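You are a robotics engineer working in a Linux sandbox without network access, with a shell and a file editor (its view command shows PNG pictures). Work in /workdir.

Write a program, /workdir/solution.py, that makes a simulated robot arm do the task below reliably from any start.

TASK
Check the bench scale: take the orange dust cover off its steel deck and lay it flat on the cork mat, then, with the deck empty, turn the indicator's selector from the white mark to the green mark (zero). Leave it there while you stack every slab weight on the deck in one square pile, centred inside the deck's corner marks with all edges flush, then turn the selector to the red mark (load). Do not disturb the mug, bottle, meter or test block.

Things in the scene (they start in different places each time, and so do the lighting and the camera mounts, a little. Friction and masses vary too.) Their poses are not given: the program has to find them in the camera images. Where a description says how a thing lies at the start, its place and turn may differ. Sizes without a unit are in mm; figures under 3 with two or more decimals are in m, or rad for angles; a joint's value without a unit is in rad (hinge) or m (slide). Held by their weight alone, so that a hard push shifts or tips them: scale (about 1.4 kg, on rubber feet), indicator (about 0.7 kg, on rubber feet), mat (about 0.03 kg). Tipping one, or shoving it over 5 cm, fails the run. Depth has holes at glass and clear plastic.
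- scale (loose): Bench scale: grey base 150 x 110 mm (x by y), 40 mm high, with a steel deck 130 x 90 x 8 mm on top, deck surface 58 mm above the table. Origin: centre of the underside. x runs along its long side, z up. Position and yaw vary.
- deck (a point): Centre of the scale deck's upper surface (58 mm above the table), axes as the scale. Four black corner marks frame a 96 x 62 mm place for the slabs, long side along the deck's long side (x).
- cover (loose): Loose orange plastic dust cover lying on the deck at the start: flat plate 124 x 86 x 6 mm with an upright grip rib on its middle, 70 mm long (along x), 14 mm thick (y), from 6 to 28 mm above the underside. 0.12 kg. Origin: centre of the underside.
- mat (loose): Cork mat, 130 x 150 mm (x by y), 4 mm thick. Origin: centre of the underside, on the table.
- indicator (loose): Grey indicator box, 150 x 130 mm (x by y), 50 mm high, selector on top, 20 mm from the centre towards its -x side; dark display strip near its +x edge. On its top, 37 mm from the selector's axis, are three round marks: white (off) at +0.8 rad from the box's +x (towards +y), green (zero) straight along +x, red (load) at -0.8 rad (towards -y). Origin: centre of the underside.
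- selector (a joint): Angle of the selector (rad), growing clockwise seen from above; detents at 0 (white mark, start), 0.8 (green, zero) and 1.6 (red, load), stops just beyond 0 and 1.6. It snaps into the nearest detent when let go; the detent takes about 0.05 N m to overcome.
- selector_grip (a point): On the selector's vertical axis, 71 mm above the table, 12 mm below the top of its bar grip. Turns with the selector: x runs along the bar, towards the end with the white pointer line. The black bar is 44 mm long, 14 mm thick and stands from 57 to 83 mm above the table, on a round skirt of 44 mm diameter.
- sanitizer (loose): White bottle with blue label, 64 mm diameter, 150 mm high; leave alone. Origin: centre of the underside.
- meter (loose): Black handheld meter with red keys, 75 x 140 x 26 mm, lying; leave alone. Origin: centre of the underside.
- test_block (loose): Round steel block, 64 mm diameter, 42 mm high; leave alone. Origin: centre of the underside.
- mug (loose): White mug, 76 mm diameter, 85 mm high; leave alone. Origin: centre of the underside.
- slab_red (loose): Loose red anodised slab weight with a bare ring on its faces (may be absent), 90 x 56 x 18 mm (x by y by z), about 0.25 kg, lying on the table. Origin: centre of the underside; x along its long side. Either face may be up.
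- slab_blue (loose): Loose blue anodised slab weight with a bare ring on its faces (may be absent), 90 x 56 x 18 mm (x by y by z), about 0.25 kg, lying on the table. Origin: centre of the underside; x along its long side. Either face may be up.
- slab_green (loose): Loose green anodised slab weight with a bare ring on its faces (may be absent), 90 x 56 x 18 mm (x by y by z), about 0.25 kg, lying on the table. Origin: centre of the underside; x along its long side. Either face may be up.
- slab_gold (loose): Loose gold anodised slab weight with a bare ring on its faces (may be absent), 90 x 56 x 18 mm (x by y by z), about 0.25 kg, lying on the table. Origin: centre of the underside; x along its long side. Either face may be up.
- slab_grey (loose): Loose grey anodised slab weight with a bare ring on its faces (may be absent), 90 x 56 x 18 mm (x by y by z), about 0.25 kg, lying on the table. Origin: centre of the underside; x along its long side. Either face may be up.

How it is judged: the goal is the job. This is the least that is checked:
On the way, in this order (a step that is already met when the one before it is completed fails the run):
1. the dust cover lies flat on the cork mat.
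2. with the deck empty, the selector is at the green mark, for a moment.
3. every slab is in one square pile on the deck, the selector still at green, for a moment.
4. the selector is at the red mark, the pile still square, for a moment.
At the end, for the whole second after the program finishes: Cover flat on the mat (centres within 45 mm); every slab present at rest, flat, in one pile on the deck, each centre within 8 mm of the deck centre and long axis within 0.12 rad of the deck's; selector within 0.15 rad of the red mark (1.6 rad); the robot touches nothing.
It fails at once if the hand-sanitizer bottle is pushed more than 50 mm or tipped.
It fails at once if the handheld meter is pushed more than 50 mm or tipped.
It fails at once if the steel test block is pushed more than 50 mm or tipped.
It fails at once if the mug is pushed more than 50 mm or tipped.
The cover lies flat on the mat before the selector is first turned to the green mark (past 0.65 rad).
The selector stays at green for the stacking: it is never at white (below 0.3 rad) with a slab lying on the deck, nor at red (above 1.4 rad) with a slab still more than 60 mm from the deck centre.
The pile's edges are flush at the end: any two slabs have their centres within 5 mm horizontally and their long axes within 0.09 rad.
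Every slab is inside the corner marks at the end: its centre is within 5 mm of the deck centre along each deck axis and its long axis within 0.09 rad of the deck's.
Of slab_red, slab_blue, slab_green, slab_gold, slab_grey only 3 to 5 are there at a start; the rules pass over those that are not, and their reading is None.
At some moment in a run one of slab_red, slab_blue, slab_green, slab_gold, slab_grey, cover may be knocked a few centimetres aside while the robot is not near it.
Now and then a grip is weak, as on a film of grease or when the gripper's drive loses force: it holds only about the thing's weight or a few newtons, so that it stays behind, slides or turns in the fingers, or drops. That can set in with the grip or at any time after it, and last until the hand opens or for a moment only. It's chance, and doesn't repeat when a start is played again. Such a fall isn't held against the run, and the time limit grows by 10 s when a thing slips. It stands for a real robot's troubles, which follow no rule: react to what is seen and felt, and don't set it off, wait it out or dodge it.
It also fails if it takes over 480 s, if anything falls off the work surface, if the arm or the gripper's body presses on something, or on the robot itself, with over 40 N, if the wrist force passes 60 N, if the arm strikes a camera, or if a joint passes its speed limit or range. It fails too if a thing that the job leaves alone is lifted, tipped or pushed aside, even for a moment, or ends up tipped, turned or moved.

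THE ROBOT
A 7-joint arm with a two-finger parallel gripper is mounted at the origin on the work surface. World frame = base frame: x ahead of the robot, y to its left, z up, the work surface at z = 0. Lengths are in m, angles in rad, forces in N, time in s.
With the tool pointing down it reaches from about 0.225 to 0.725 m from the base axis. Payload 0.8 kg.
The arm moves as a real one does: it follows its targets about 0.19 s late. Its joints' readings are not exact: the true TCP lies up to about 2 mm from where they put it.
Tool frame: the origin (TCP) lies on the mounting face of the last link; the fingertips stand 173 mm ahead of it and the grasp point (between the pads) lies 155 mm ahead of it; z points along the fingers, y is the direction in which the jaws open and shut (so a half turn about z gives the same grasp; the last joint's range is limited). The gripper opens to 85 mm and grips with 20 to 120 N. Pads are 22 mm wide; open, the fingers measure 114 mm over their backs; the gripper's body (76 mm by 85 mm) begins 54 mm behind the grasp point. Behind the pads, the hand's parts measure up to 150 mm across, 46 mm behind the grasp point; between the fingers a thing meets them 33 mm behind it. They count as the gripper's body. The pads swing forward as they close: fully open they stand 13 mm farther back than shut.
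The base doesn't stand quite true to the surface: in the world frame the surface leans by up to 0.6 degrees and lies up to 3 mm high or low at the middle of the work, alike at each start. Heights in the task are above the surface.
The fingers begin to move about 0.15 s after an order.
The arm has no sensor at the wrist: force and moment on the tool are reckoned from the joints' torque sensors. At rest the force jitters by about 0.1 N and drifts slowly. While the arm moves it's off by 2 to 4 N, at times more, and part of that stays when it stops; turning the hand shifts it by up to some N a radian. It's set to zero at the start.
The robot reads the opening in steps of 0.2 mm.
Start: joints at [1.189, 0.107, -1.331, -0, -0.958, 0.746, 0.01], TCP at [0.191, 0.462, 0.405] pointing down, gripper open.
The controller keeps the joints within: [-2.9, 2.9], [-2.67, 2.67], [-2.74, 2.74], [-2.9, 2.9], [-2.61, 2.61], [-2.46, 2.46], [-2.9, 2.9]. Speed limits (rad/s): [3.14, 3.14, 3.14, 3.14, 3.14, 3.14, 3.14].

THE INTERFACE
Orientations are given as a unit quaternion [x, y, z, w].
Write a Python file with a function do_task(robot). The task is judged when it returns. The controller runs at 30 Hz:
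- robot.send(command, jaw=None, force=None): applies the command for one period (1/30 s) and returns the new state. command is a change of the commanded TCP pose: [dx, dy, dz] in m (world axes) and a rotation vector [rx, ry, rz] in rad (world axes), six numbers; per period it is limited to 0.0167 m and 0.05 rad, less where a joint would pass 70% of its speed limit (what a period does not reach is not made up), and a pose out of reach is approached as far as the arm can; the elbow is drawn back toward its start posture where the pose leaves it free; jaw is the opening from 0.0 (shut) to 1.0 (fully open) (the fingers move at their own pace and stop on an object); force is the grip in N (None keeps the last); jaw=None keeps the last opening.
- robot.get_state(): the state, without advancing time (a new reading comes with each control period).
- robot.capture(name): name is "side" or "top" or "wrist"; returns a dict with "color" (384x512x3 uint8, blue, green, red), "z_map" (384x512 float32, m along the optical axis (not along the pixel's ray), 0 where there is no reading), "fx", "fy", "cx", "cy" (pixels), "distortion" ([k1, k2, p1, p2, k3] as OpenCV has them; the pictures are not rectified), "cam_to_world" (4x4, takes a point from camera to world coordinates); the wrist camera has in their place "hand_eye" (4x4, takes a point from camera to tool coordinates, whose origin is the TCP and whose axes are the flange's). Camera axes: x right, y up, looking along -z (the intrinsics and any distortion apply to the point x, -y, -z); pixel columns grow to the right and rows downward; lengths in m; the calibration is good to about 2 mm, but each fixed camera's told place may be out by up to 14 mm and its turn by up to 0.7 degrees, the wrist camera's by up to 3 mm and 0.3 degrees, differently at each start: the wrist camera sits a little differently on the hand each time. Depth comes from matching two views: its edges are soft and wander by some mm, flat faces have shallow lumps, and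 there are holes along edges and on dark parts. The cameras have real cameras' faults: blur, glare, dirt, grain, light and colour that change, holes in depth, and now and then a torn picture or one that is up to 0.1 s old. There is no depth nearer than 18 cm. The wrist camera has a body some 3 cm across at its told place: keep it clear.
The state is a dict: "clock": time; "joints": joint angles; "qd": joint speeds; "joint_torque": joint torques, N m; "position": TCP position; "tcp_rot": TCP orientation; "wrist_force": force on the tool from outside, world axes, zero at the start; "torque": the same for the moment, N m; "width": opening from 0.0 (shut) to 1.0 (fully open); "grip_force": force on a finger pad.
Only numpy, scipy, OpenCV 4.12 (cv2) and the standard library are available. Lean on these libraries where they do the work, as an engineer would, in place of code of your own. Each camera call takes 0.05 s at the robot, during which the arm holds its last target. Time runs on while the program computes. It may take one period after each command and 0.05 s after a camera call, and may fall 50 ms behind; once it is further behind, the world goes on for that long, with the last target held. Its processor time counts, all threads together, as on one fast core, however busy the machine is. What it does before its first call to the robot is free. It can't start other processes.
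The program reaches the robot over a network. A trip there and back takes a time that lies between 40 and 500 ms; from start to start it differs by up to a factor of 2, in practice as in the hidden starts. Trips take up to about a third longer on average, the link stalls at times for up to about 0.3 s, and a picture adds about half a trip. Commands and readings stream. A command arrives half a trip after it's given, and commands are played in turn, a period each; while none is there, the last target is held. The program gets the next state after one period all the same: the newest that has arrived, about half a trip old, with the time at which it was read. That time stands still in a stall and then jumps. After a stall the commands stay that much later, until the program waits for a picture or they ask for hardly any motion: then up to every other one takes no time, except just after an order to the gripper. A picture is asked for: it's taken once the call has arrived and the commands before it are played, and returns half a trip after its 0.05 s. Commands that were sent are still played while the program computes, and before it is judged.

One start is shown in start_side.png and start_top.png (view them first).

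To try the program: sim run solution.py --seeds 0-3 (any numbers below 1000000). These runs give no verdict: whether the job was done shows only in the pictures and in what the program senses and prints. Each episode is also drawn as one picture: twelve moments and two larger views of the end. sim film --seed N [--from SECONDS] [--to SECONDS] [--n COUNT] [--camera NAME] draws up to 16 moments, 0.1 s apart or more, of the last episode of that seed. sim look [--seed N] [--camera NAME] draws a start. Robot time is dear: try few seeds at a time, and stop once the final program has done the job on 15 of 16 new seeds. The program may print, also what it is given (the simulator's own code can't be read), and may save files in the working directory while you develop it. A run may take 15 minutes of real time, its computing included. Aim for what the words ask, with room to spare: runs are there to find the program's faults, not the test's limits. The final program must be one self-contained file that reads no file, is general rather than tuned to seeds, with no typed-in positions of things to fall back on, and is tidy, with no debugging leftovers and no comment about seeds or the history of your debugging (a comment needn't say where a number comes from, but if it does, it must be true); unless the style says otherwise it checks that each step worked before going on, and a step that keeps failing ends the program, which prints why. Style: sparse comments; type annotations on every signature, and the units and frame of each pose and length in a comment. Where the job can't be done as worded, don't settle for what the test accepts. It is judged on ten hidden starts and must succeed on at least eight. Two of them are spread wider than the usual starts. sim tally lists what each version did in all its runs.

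View /workdir/start_side.png

View /workdir/start_top.png

```bash
cd /workdir; ls -la; sim --help; sim run --help; sim look --help; sim film --help; nproc; python3 -V
```

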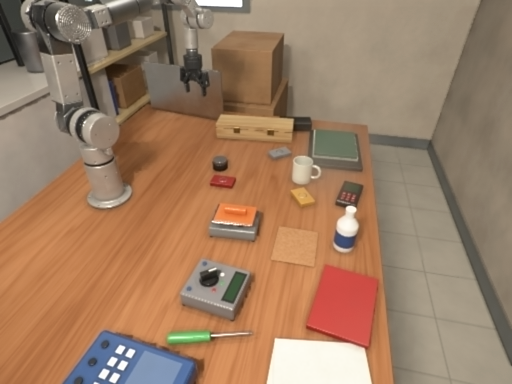

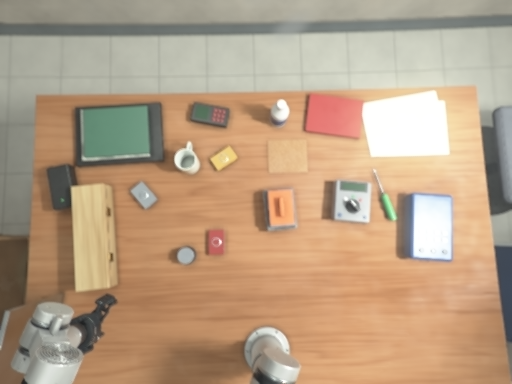

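```text
total 408
drwxr-xr-x  3 agent agent   4096 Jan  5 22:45 .
drwxr-xr-x 23 root  root    4096 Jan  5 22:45 ..
drwxr-xr-x  2 agent agent   4096 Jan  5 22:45 pics
-rw-r--r--  1 agent agent 224922 Jan  1  1970 start_side.png
-rw-r--r--  1 agent agent 177520 Jan  1  1970 start_top.png
usage: sim [-h] {run,look,film,tally} ...

positional arguments:
  {run,look,film,tally}

options:
  -h, --help            show this help message and exit
usage: sim run [-h] [--seeds SEEDS] [--film] program

positional arguments:
  program

options:
  -h, --help     show this help message and exit
  --seeds SEEDS
  --film
usage: sim look [-h] [--seed SEED] [--camera CAMERA]

options:
  -h, --help       show this help message and exit
  --seed SEED
  --camera CAMERA
usage: sim film [-h] [--seed SEED] [--from START] [--to STOP] [--n N]
                [--camera CAMERA]

options:
  -h, --help       show this help message and exit
  --seed SEED
  --from START
  --to STOP
  --n N
  --camera CAMERA
4
Python 3.13.15
```

```bash
cd /workdir; for s in 1 2 3 4 5 6; do sim look --seed $s --camera top; done; sim look --seed 1 --camera wrist; sim look --seed 1; ls pics; sim tally; python3 -c "import cv2,scipy,numpy;print(cv2.__version__,scipy.__version__,numpy.__version__)"; pip list 2>/dev/null
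```

```text
picture: /workdir/pics/look_1.png
picture: /workdir/pics/look_2.png
picture: /workdir/pics/look_3.png
picture: /workdir/pics/look_4.png
picture: /workdir/pics/look_5.png
picture: /workdir/pics/look_6.png
picture: /workdir/pics/look_7.png
picture: /workdir/pics/look_8.png
look_1.png
look_2.png
look_3.png
look_4.png
look_5.png
look_6.png
look_7.png
look_8.png
no runs yet
4.12.0 1.16.1 2.3.5
```

```bash
cd /workdir; cat > mont.py <<'E'
import sys,cv2,numpy as np
out=sys.argv[1];n=int(sys.argv[2]);ims=[cv2.imread(f) for f in sys.argv[3:]]
h,w=ims[0].shape[:2];ims=[cv2.resize(i,(w,h)) for i in ims]
while len(ims)%n: ims.append(ims[0]*0)
cv2.imwrite(out,np.vstack([np.hstack(ims[i:i+n]) for i in range(0,len(ims),n)]))
E
python3 mont.py m.png 3 pics/look_?.png; file pics/look_1.png
```

View /workdir/m.png

```text
bash: file: command not found
```

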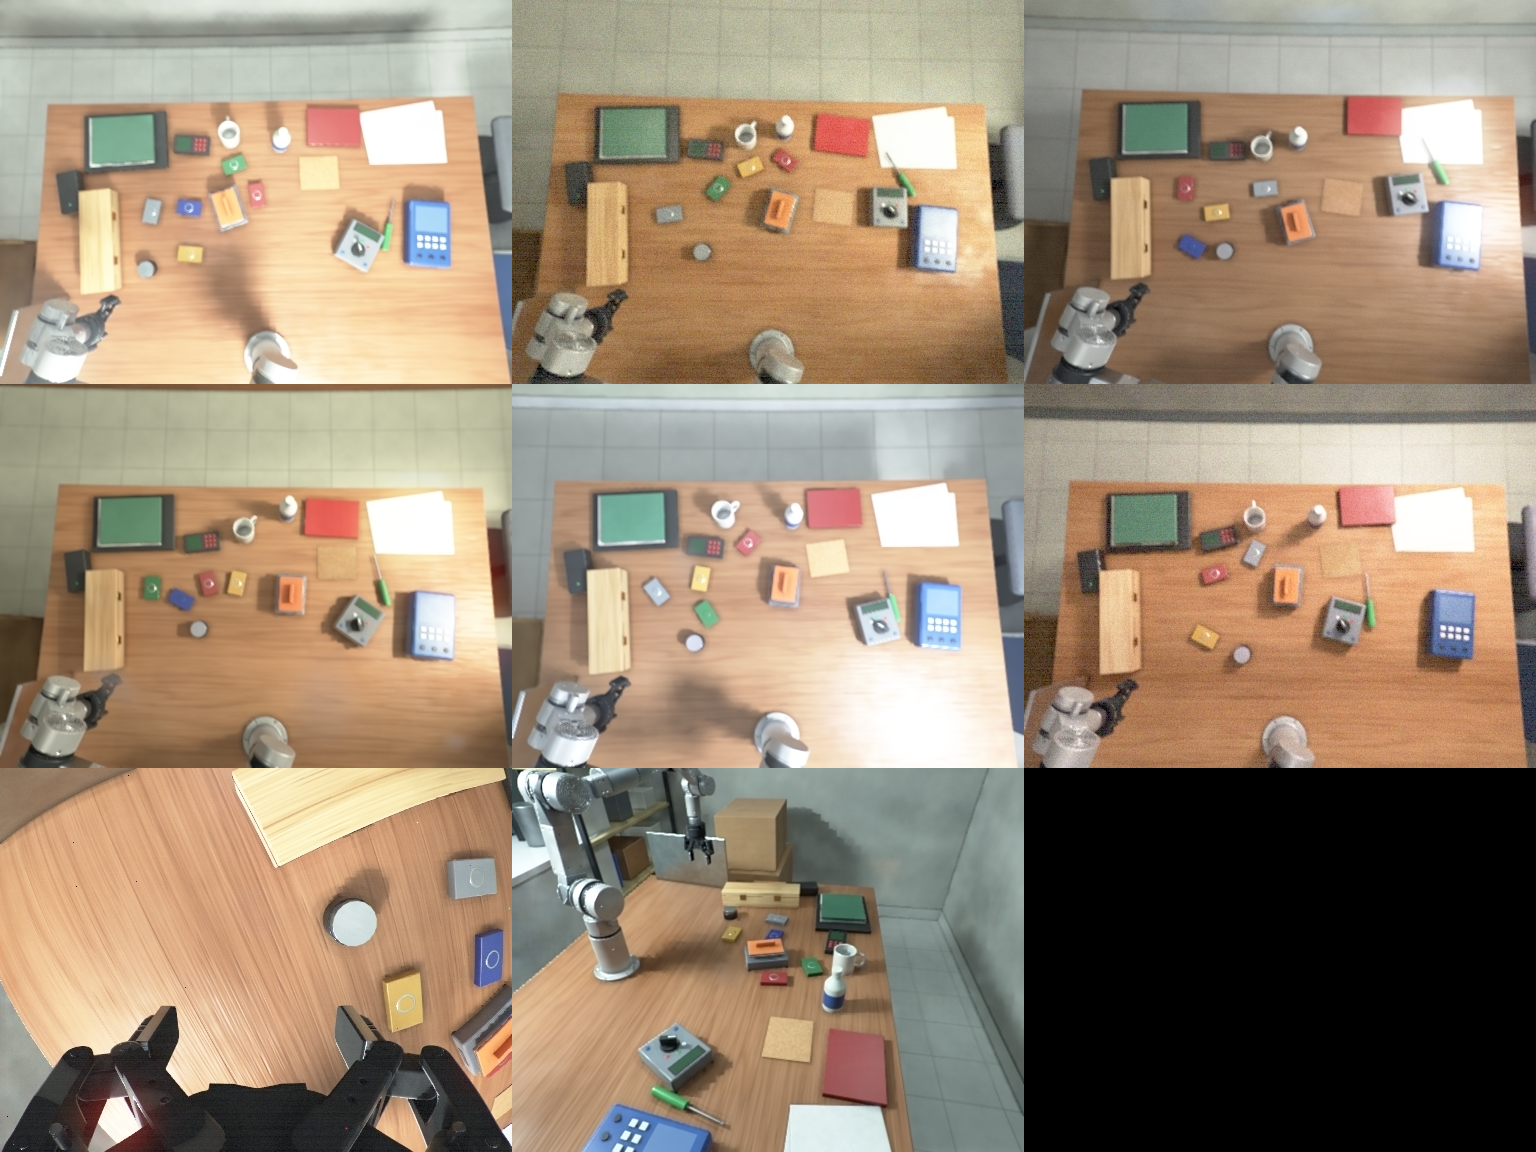

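```bash
cd /workdir; mkdir -p data; cat > probe0.py <<'E'
import numpy as np, pickle, time
def do_task(robot):
    np.set_printoptions(precision=4,suppress=True)
    s=robot.get_state(); print(s)
    d={}
    for n in ("top","side","wrist"):
        c=robot.capture(n); d[n]=c
        print(n,{k:v for k,v in c.items() if k not in("color","z_map")}, robot.get_state()["clock"])
    d['s']=s
    pickle.dump(d,open('/workdir/data/p0.pkl','wb'))
E
sim run probe0.py --seeds 1; ls data pics
```

```text
seed 1: ran (3.04 s)
  peaks (forces smoothed over 0.04 s; joint_speed as a share of its limit): {'wrist_N': 0.13, 'joint_speed': 0.0}
  printed:
    {'clock': 0.0, 'joints': array([ 1.189 ,  0.1068, -1.3425,  0.0013, -0.9609,  0.7461,  0.0101]), 'qd': array([ 0.0011, -0.001 ,  0.0027,  0.0025,  0.0019,  0.0003,  0.0004]), 'joint_torque': array([  0.0564, -28.6431,  21.5288,  -0.7965,   1.7214,   0.1147,
             0.0054]), 'position': array([0.1897, 0.4597, 0.3988]), 'tcp_rot': array([ 0.8312,  0.556 , -0.0065,  0.0036]), 'wrist_force': array([0., 0., 0.]), 'torque': array([ 0.002 , -0.0047,  0.0014]), 'grip_force': 0.0, 'width': 1.0}
    top {'fx': 318.72, 'fy': 318.72, 'cx': 254.3, 'cy': 197.9, 'distortion': array([0.0368, 0.    , 0.    , 0.    , 0.    ]), 'cam_to_world': array([[-0.0197,  0.99  , -0.1395,  0.3852],
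           [-0.9997, -0.0218, -0.0134,  0.0344],
           [-0.0163,  0.1392,  0.9901,  1.2199],
           [ 0.    ,  0.    ,  0.    ,  1.    ]])} 0.3833
    side {'fx': 340.576, 'fy': 340.576, 'cx': 255.5, 'cy': 191.5, 'distortion': array([-0.05,  0.06,  0.  ,  0.  ,  0.  ]), 'cam_to_world': array([[ 0.9835, -0.0897,  0.1571,  0.7382],
           [ 0.1798,  0.583 , -0.7923, -0.8696],
           [-0.0206,  0.8075,  0.5895,  0.7399],
           [ 0.    ,  0.    ,  0.    ,  1.    ]])} 0.9583
    wrist {'fx': 272.88000000000005, 'fy': 270.40000000000003, 'cx': 255.5, 'cy': 191.5, 'distortion': array([-0.1828,  0.02  ,  0.    ,  0.    ,  0.    ]), 'hand_eye': array([[ 0.0003,  0.9605,  0.2784,  0.0713],
           [ 1.    , -0.0002, -0.0004, -0.0021],
           [-0.0003,  0.2784, -0.9605,  0.0304],
           [ 0.    ,  0.    ,  0.    ,  1.    ]])} 1.575
1 run
data:
p0.pkl

pics:
look_1.png
look_2.png
look_3.png
look_4.png
look_5.png
look_6.png
look_7.png
look_8.png
```

```bash
cd /workdir; cat > v0.py <<'E'
import pickle,numpy as np,cv2
from scipy.spatial.transform import Rotation as R
d=pickle.load(open('data/p0.pkl','rb'))
def cloud(c,s):
    K=np.array([[c['fx'],0,c['cx']],[0,c['fy'],c['cy']],[0,0,1]])
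    u,v=np.meshgrid(np.arange(512.),np.arange(384.))
    n=cv2.undistortPointsIter(np.stack([u,v],-1).reshape(-1,1,2),K,c['distortion'],None,None,(3,50,1e-6)).reshape(384,512,2)
    if 'hand_eye' in c:
        T=np.eye(4);T[:3,:3]=R.from_quat(s['tcp_rot']).as_matrix();T[:3,3]=s['position'];T=T@c['hand_eye']
    else:T=c['cam_to_world']
    z=c['z_map'];p=np.stack([n[...,0]*z,-n[...,1]*z,-z],-1)
    return p@T[:3,:3].T+T[:3,3]
def vis(c,s,hi=0.08):
    P=cloud(c,s);h=cv2.applyColorMap(np.clip((P[...,2]+0.02)/(hi+.02)*255,0,255).astype(np.uint8),cv2.COLORMAP_TURBO);h[c['z_map']==0]=0
    return np.vstack([c['color'],h])
if __name__=='__main__':
    cv2.imwrite('m.png',np.hstack([vis(d[n],d['s']) for n in('top','side','wrist')]))
E
python3 v0.py
```

View /workdir/m.png

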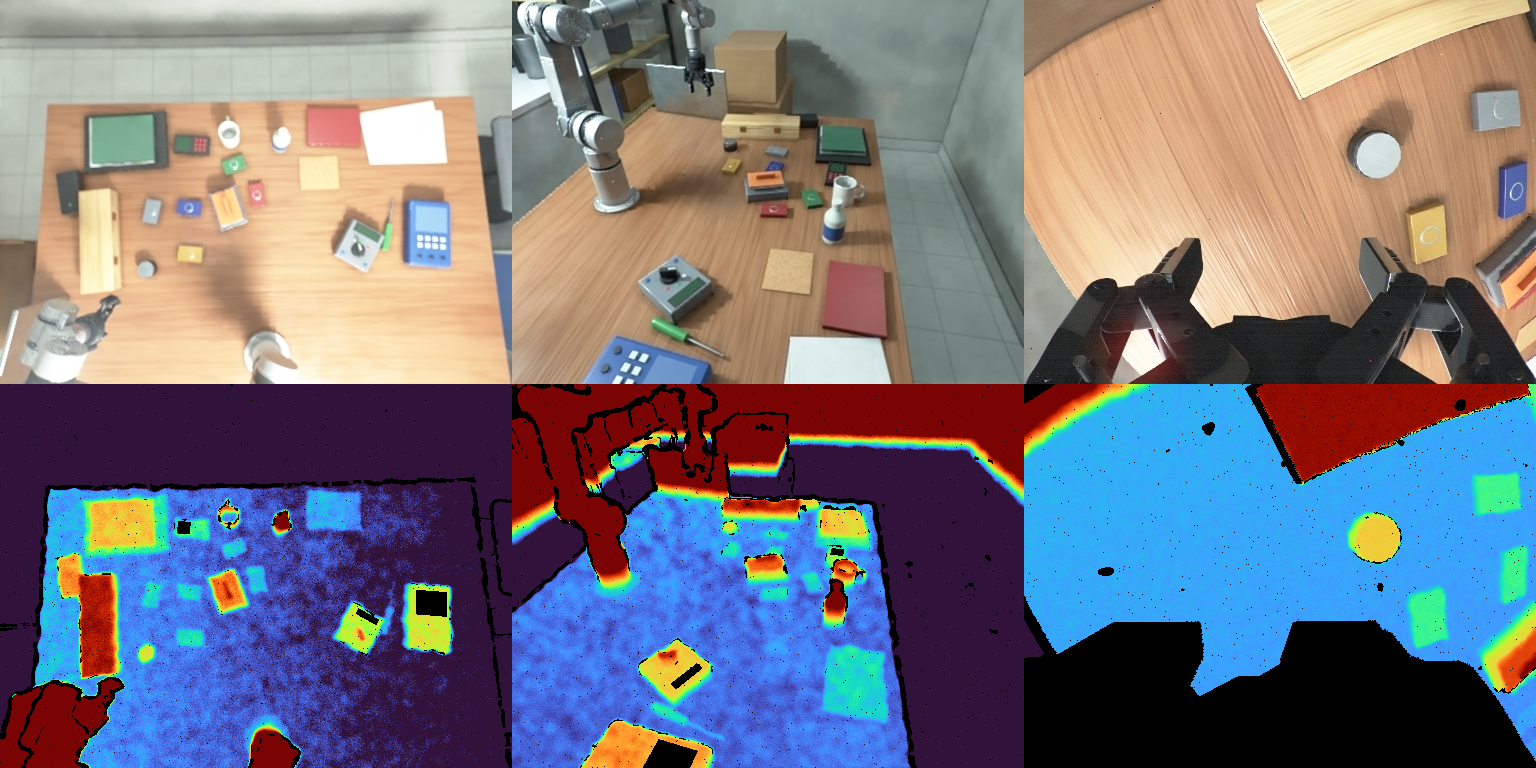

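```bash
cd /workdir; cat > probe1.py <<'E'
import numpy as np, pickle, time, os
from scipy.spatial.transform import Rotation as R
def down(y): return R.from_euler('z',y)*R.from_euler('x',np.pi)
def do_task(robot):
    np.set_printoptions(precision=4,suppress=True)
    log=[];shots=[]
    def send(c):
        s=robot.send(c);log.append((np.array(c),s));return s
    def move(p,y):
        s=robot.get_state();d=np.array(p)-s['position'];r=(down(y)*R.from_quat(s['tcp_rot']).inv()).as_rotvec()
        n=int(max(np.linalg.norm(d)/0.25,np.linalg.norm(r)/0.8,0.5)*30)
        u=np.diff((1-np.cos(np.linspace(0,np.pi,n+1)))/2)
        for k in u: send(np.r_[d,r]*k)
        for k in range(30): s=send(np.zeros(6))
        print(s['clock'],(s['position']-p)*1e3,(down(y)*R.from_quat(s['tcp_rot']).inv()).as_rotvec(),s['joints'],s['wrist_force'])
    top=robot.capture('top')
    for r,a in [(.52,.9),(.52,.45),(.52,0),(.52,-.45),(.52,-.9),(.34,-.7),(.34,0),(.34,.7)]:
        move([r*np.cos(a),r*np.sin(a),.43],a)
        c=robot.capture('wrist');shots.append((c,robot.get_state()))
    pickle.dump(dict(top=top,shots=shots,log=log),open('/workdir/data/p1_%d.pkl'%(top['color'].sum()%100000),'wb'))
E
sim run probe1.py --seeds 1-3; ls data
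```

```text
seed 1: ran (21.2 s)
  peaks (forces smoothed over 0.04 s; joint_speed as a share of its limit): {'wrist_N': 1.63, 'joint_speed': 0.37}
  printed:
    1.9333 [0.6163 2.6543 5.6585] [-0.0103  0.0097 -0.0012] [ 0.9125  0.1669 -1.2024 -0.0014 -0.9398  0.8184  0.011 ] [-1.7879 -0.3008 -0.2253]
    4.4167 [-0.2446  0.4013  0.0534] [ 0.      0.0001 -0.0008] [ 0.4606  0.1662 -1.2143 -0.0001 -0.9439  0.8171  0.0098] [-4.4366  1.1527 -1.6154]
    6.8583 [-0.0821  0.682   0.0364] [-0.0006  0.     -0.0013] [ 0.0108  0.1661 -1.2145  0.0006 -0.9438  0.8172  0.0096] [-3.2541  2.4652  0.0596]
    9.3667 [0.1389 0.5111 0.0396] [ 0.0003 -0.0002 -0.0009] [-0.4391  0.1661 -1.2145 -0.0004 -0.9437  0.8173  0.0099] [-5.5183  2.569   0.3403]
    11.825 [0.4881 0.4972 0.0382] [-0.0003  0.0004 -0.0013] [-0.8892  0.1661 -1.2145  0.0005 -0.9437  0.8173  0.0096] [-6.0926  3.4923 -0.9246]
    14.1833 [ 0.0091 -0.3761 -0.0152] [ 0.0003 -0.0002  0.0006] [-0.6857 -0.3748 -1.6797 -0.0004 -1.1762  0.6604  0.0148] [-5.5649  2.7619  0.4902]
    16.6667 [-0.1772 -0.5018 -0.0788] [ 0.0004 -0.0002  0.0014] [ 0.0137 -0.3755 -1.68   -0.0004 -1.1785  0.6588  0.0149] [-5.7751  0.2761  0.5982]
    19.1 [ 0.0958 -0.293   0.034 ] [-0.0005 -0.0004  0.0011] [ 0.7135 -0.3752 -1.6795  0.0007 -1.179   0.6583  0.0148] [-0.8052 -2.5445  0.0782]
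seed 2: ran (21.05 s)
  peaks (forces smoothed over 0.04 s; joint_speed as a share of its limit): {'wrist_N': 1.63, 'joint_speed': 0.36}
  printed:
    1.9333 [0.7558 2.6247 5.7134] [-0.0104  0.0097 -0.001 ] [ 0.9122  0.167  -1.2022 -0.0013 -0.9397  0.8185  0.011 ] [-1.2736 -0.9275 -1.2821]
    4.3667 [-0.2448  0.399   0.0621] [ 0.0001  0.0002 -0.0008] [ 0.4607  0.1662 -1.2143 -0.0002 -0.9439  0.8171  0.0098] [ 0.3572 -1.2134  1.1556]
    6.8167 [-0.0844  0.6811  0.0377] [-0.0005  0.     -0.0013] [ 0.0108  0.1661 -1.2145  0.0005 -0.9438  0.8172  0.0096] [-1.5403 -0.8814 -0.4043]
    9.25 [0.1262 0.3237 0.0405] [ 0.0007 -0.0003 -0.0006] [-0.4393  0.1663 -1.2143 -0.0008 -0.9437  0.8173  0.0099] [-1.508  -0.972  -0.9824]
    11.7917 [0.3297 0.3485 0.0296] [-0.      0.0001 -0.001 ] [-0.8894  0.1661 -1.2145  0.0001 -0.9437  0.8173  0.0096] [-1.3811 -0.7145  0.3095]
    14.1167 [ 0.09   -0.309  -0.0315] [-0.      0.0001  0.0005] [-0.6857 -0.3747 -1.6797  0.0001 -1.1762  0.6604  0.0148] [-1.9359 -1.3892 -0.797 ]
    16.5833 [-0.1777 -0.2856 -0.065 ] [-0.0001 -0.0002  0.001 ] [ 0.014  -0.3755 -1.68    0.0001 -1.1784  0.6588  0.015 ] [-1.243  -1.7076 -0.6188]
    18.9667 [ 0.2968 -0.5817  0.0511] [0.0007 0.0007 0.0014] [ 0.7137 -0.3753 -1.6796 -0.001  -1.179   0.6583  0.0149] [-0.2301 -0.5603 -0.0562]
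seed 3: ran (22.04 s)
  peaks (forces smoothed over 0.04 s; joint_speed as a share of its limit): {'wrist_N': 1.68, 'joint_speed': 0.37}
  printed:
    2.0167 [0.39   2.6873 5.5344] [-0.01    0.0094 -0.0016] [ 0.9129  0.1667 -1.2029 -0.0013 -0.94    0.8183  0.011 ] [ 0.0358 -1.8669 -2.7576]
    4.575 [-0.4065  0.5708  0.0845] [ 0.0001  0.0002 -0.0012] [ 0.4611  0.166  -1.2145 -0.0001 -0.944   0.817   0.0099] [-2.2733 -1.7162 -0.9408]
    7.125 [-0.1424  0.8599  0.0511] [-0.0005  0.     -0.0017] [ 0.0111  0.1659 -1.2146  0.0005 -0.9439  0.8172  0.0096] [-1.0679 -2.5912 -1.7214]
    9.675 [0.1449 0.5425 0.077 ] [ 0.001  -0.0004 -0.0011] [-0.4387  0.166  -1.2145 -0.0011 -0.9438  0.8173  0.0099] [-0.1272 -1.5599 -1.4059]
    12.2917 [0.5524 0.6307 0.0698] [-0.0001  0.0001 -0.0018] [-0.8888  0.1659 -1.2147  0.0001 -0.9438  0.8172  0.0095] [ 0.1618 -2.2836 -2.0116]
    14.6583 [ 0.1636 -0.63    0.2465] [0.0004 0.0007 0.001 ] [-0.6864 -0.3744 -1.679   0.0001 -1.1755  0.6607  0.0147] [-2.2701 -2.5794 -2.0955]
    17.2833 [-0.2727 -0.5405 -0.0782] [ 0.0006 -0.0002  0.0015] [ 0.0137 -0.3758 -1.6802 -0.0006 -1.1786  0.6588  0.015 ] [ 1.0966 -2.0139 -1.0566]
    19.8583 [ 0.0813 -0.2621  0.0332] [-0.0008 -0.0006  0.0012] [ 0.7133 -0.3752 -1.6794  0.0011 -1.1789  0.6583  0.0148] [ 1.2803 -1.2907 -0.6731]
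seed 1 drawn, picture: /workdir/pics/film_4_1.png
seed 2 drawn, picture: /workdir/pics/film_4_2.png
seed 3 drawn, picture: /workdir/pics/film_4_3.png
3 run
p0.pkl
p1_1904.pkl
p1_72275.pkl
p1_78598.pkl
```

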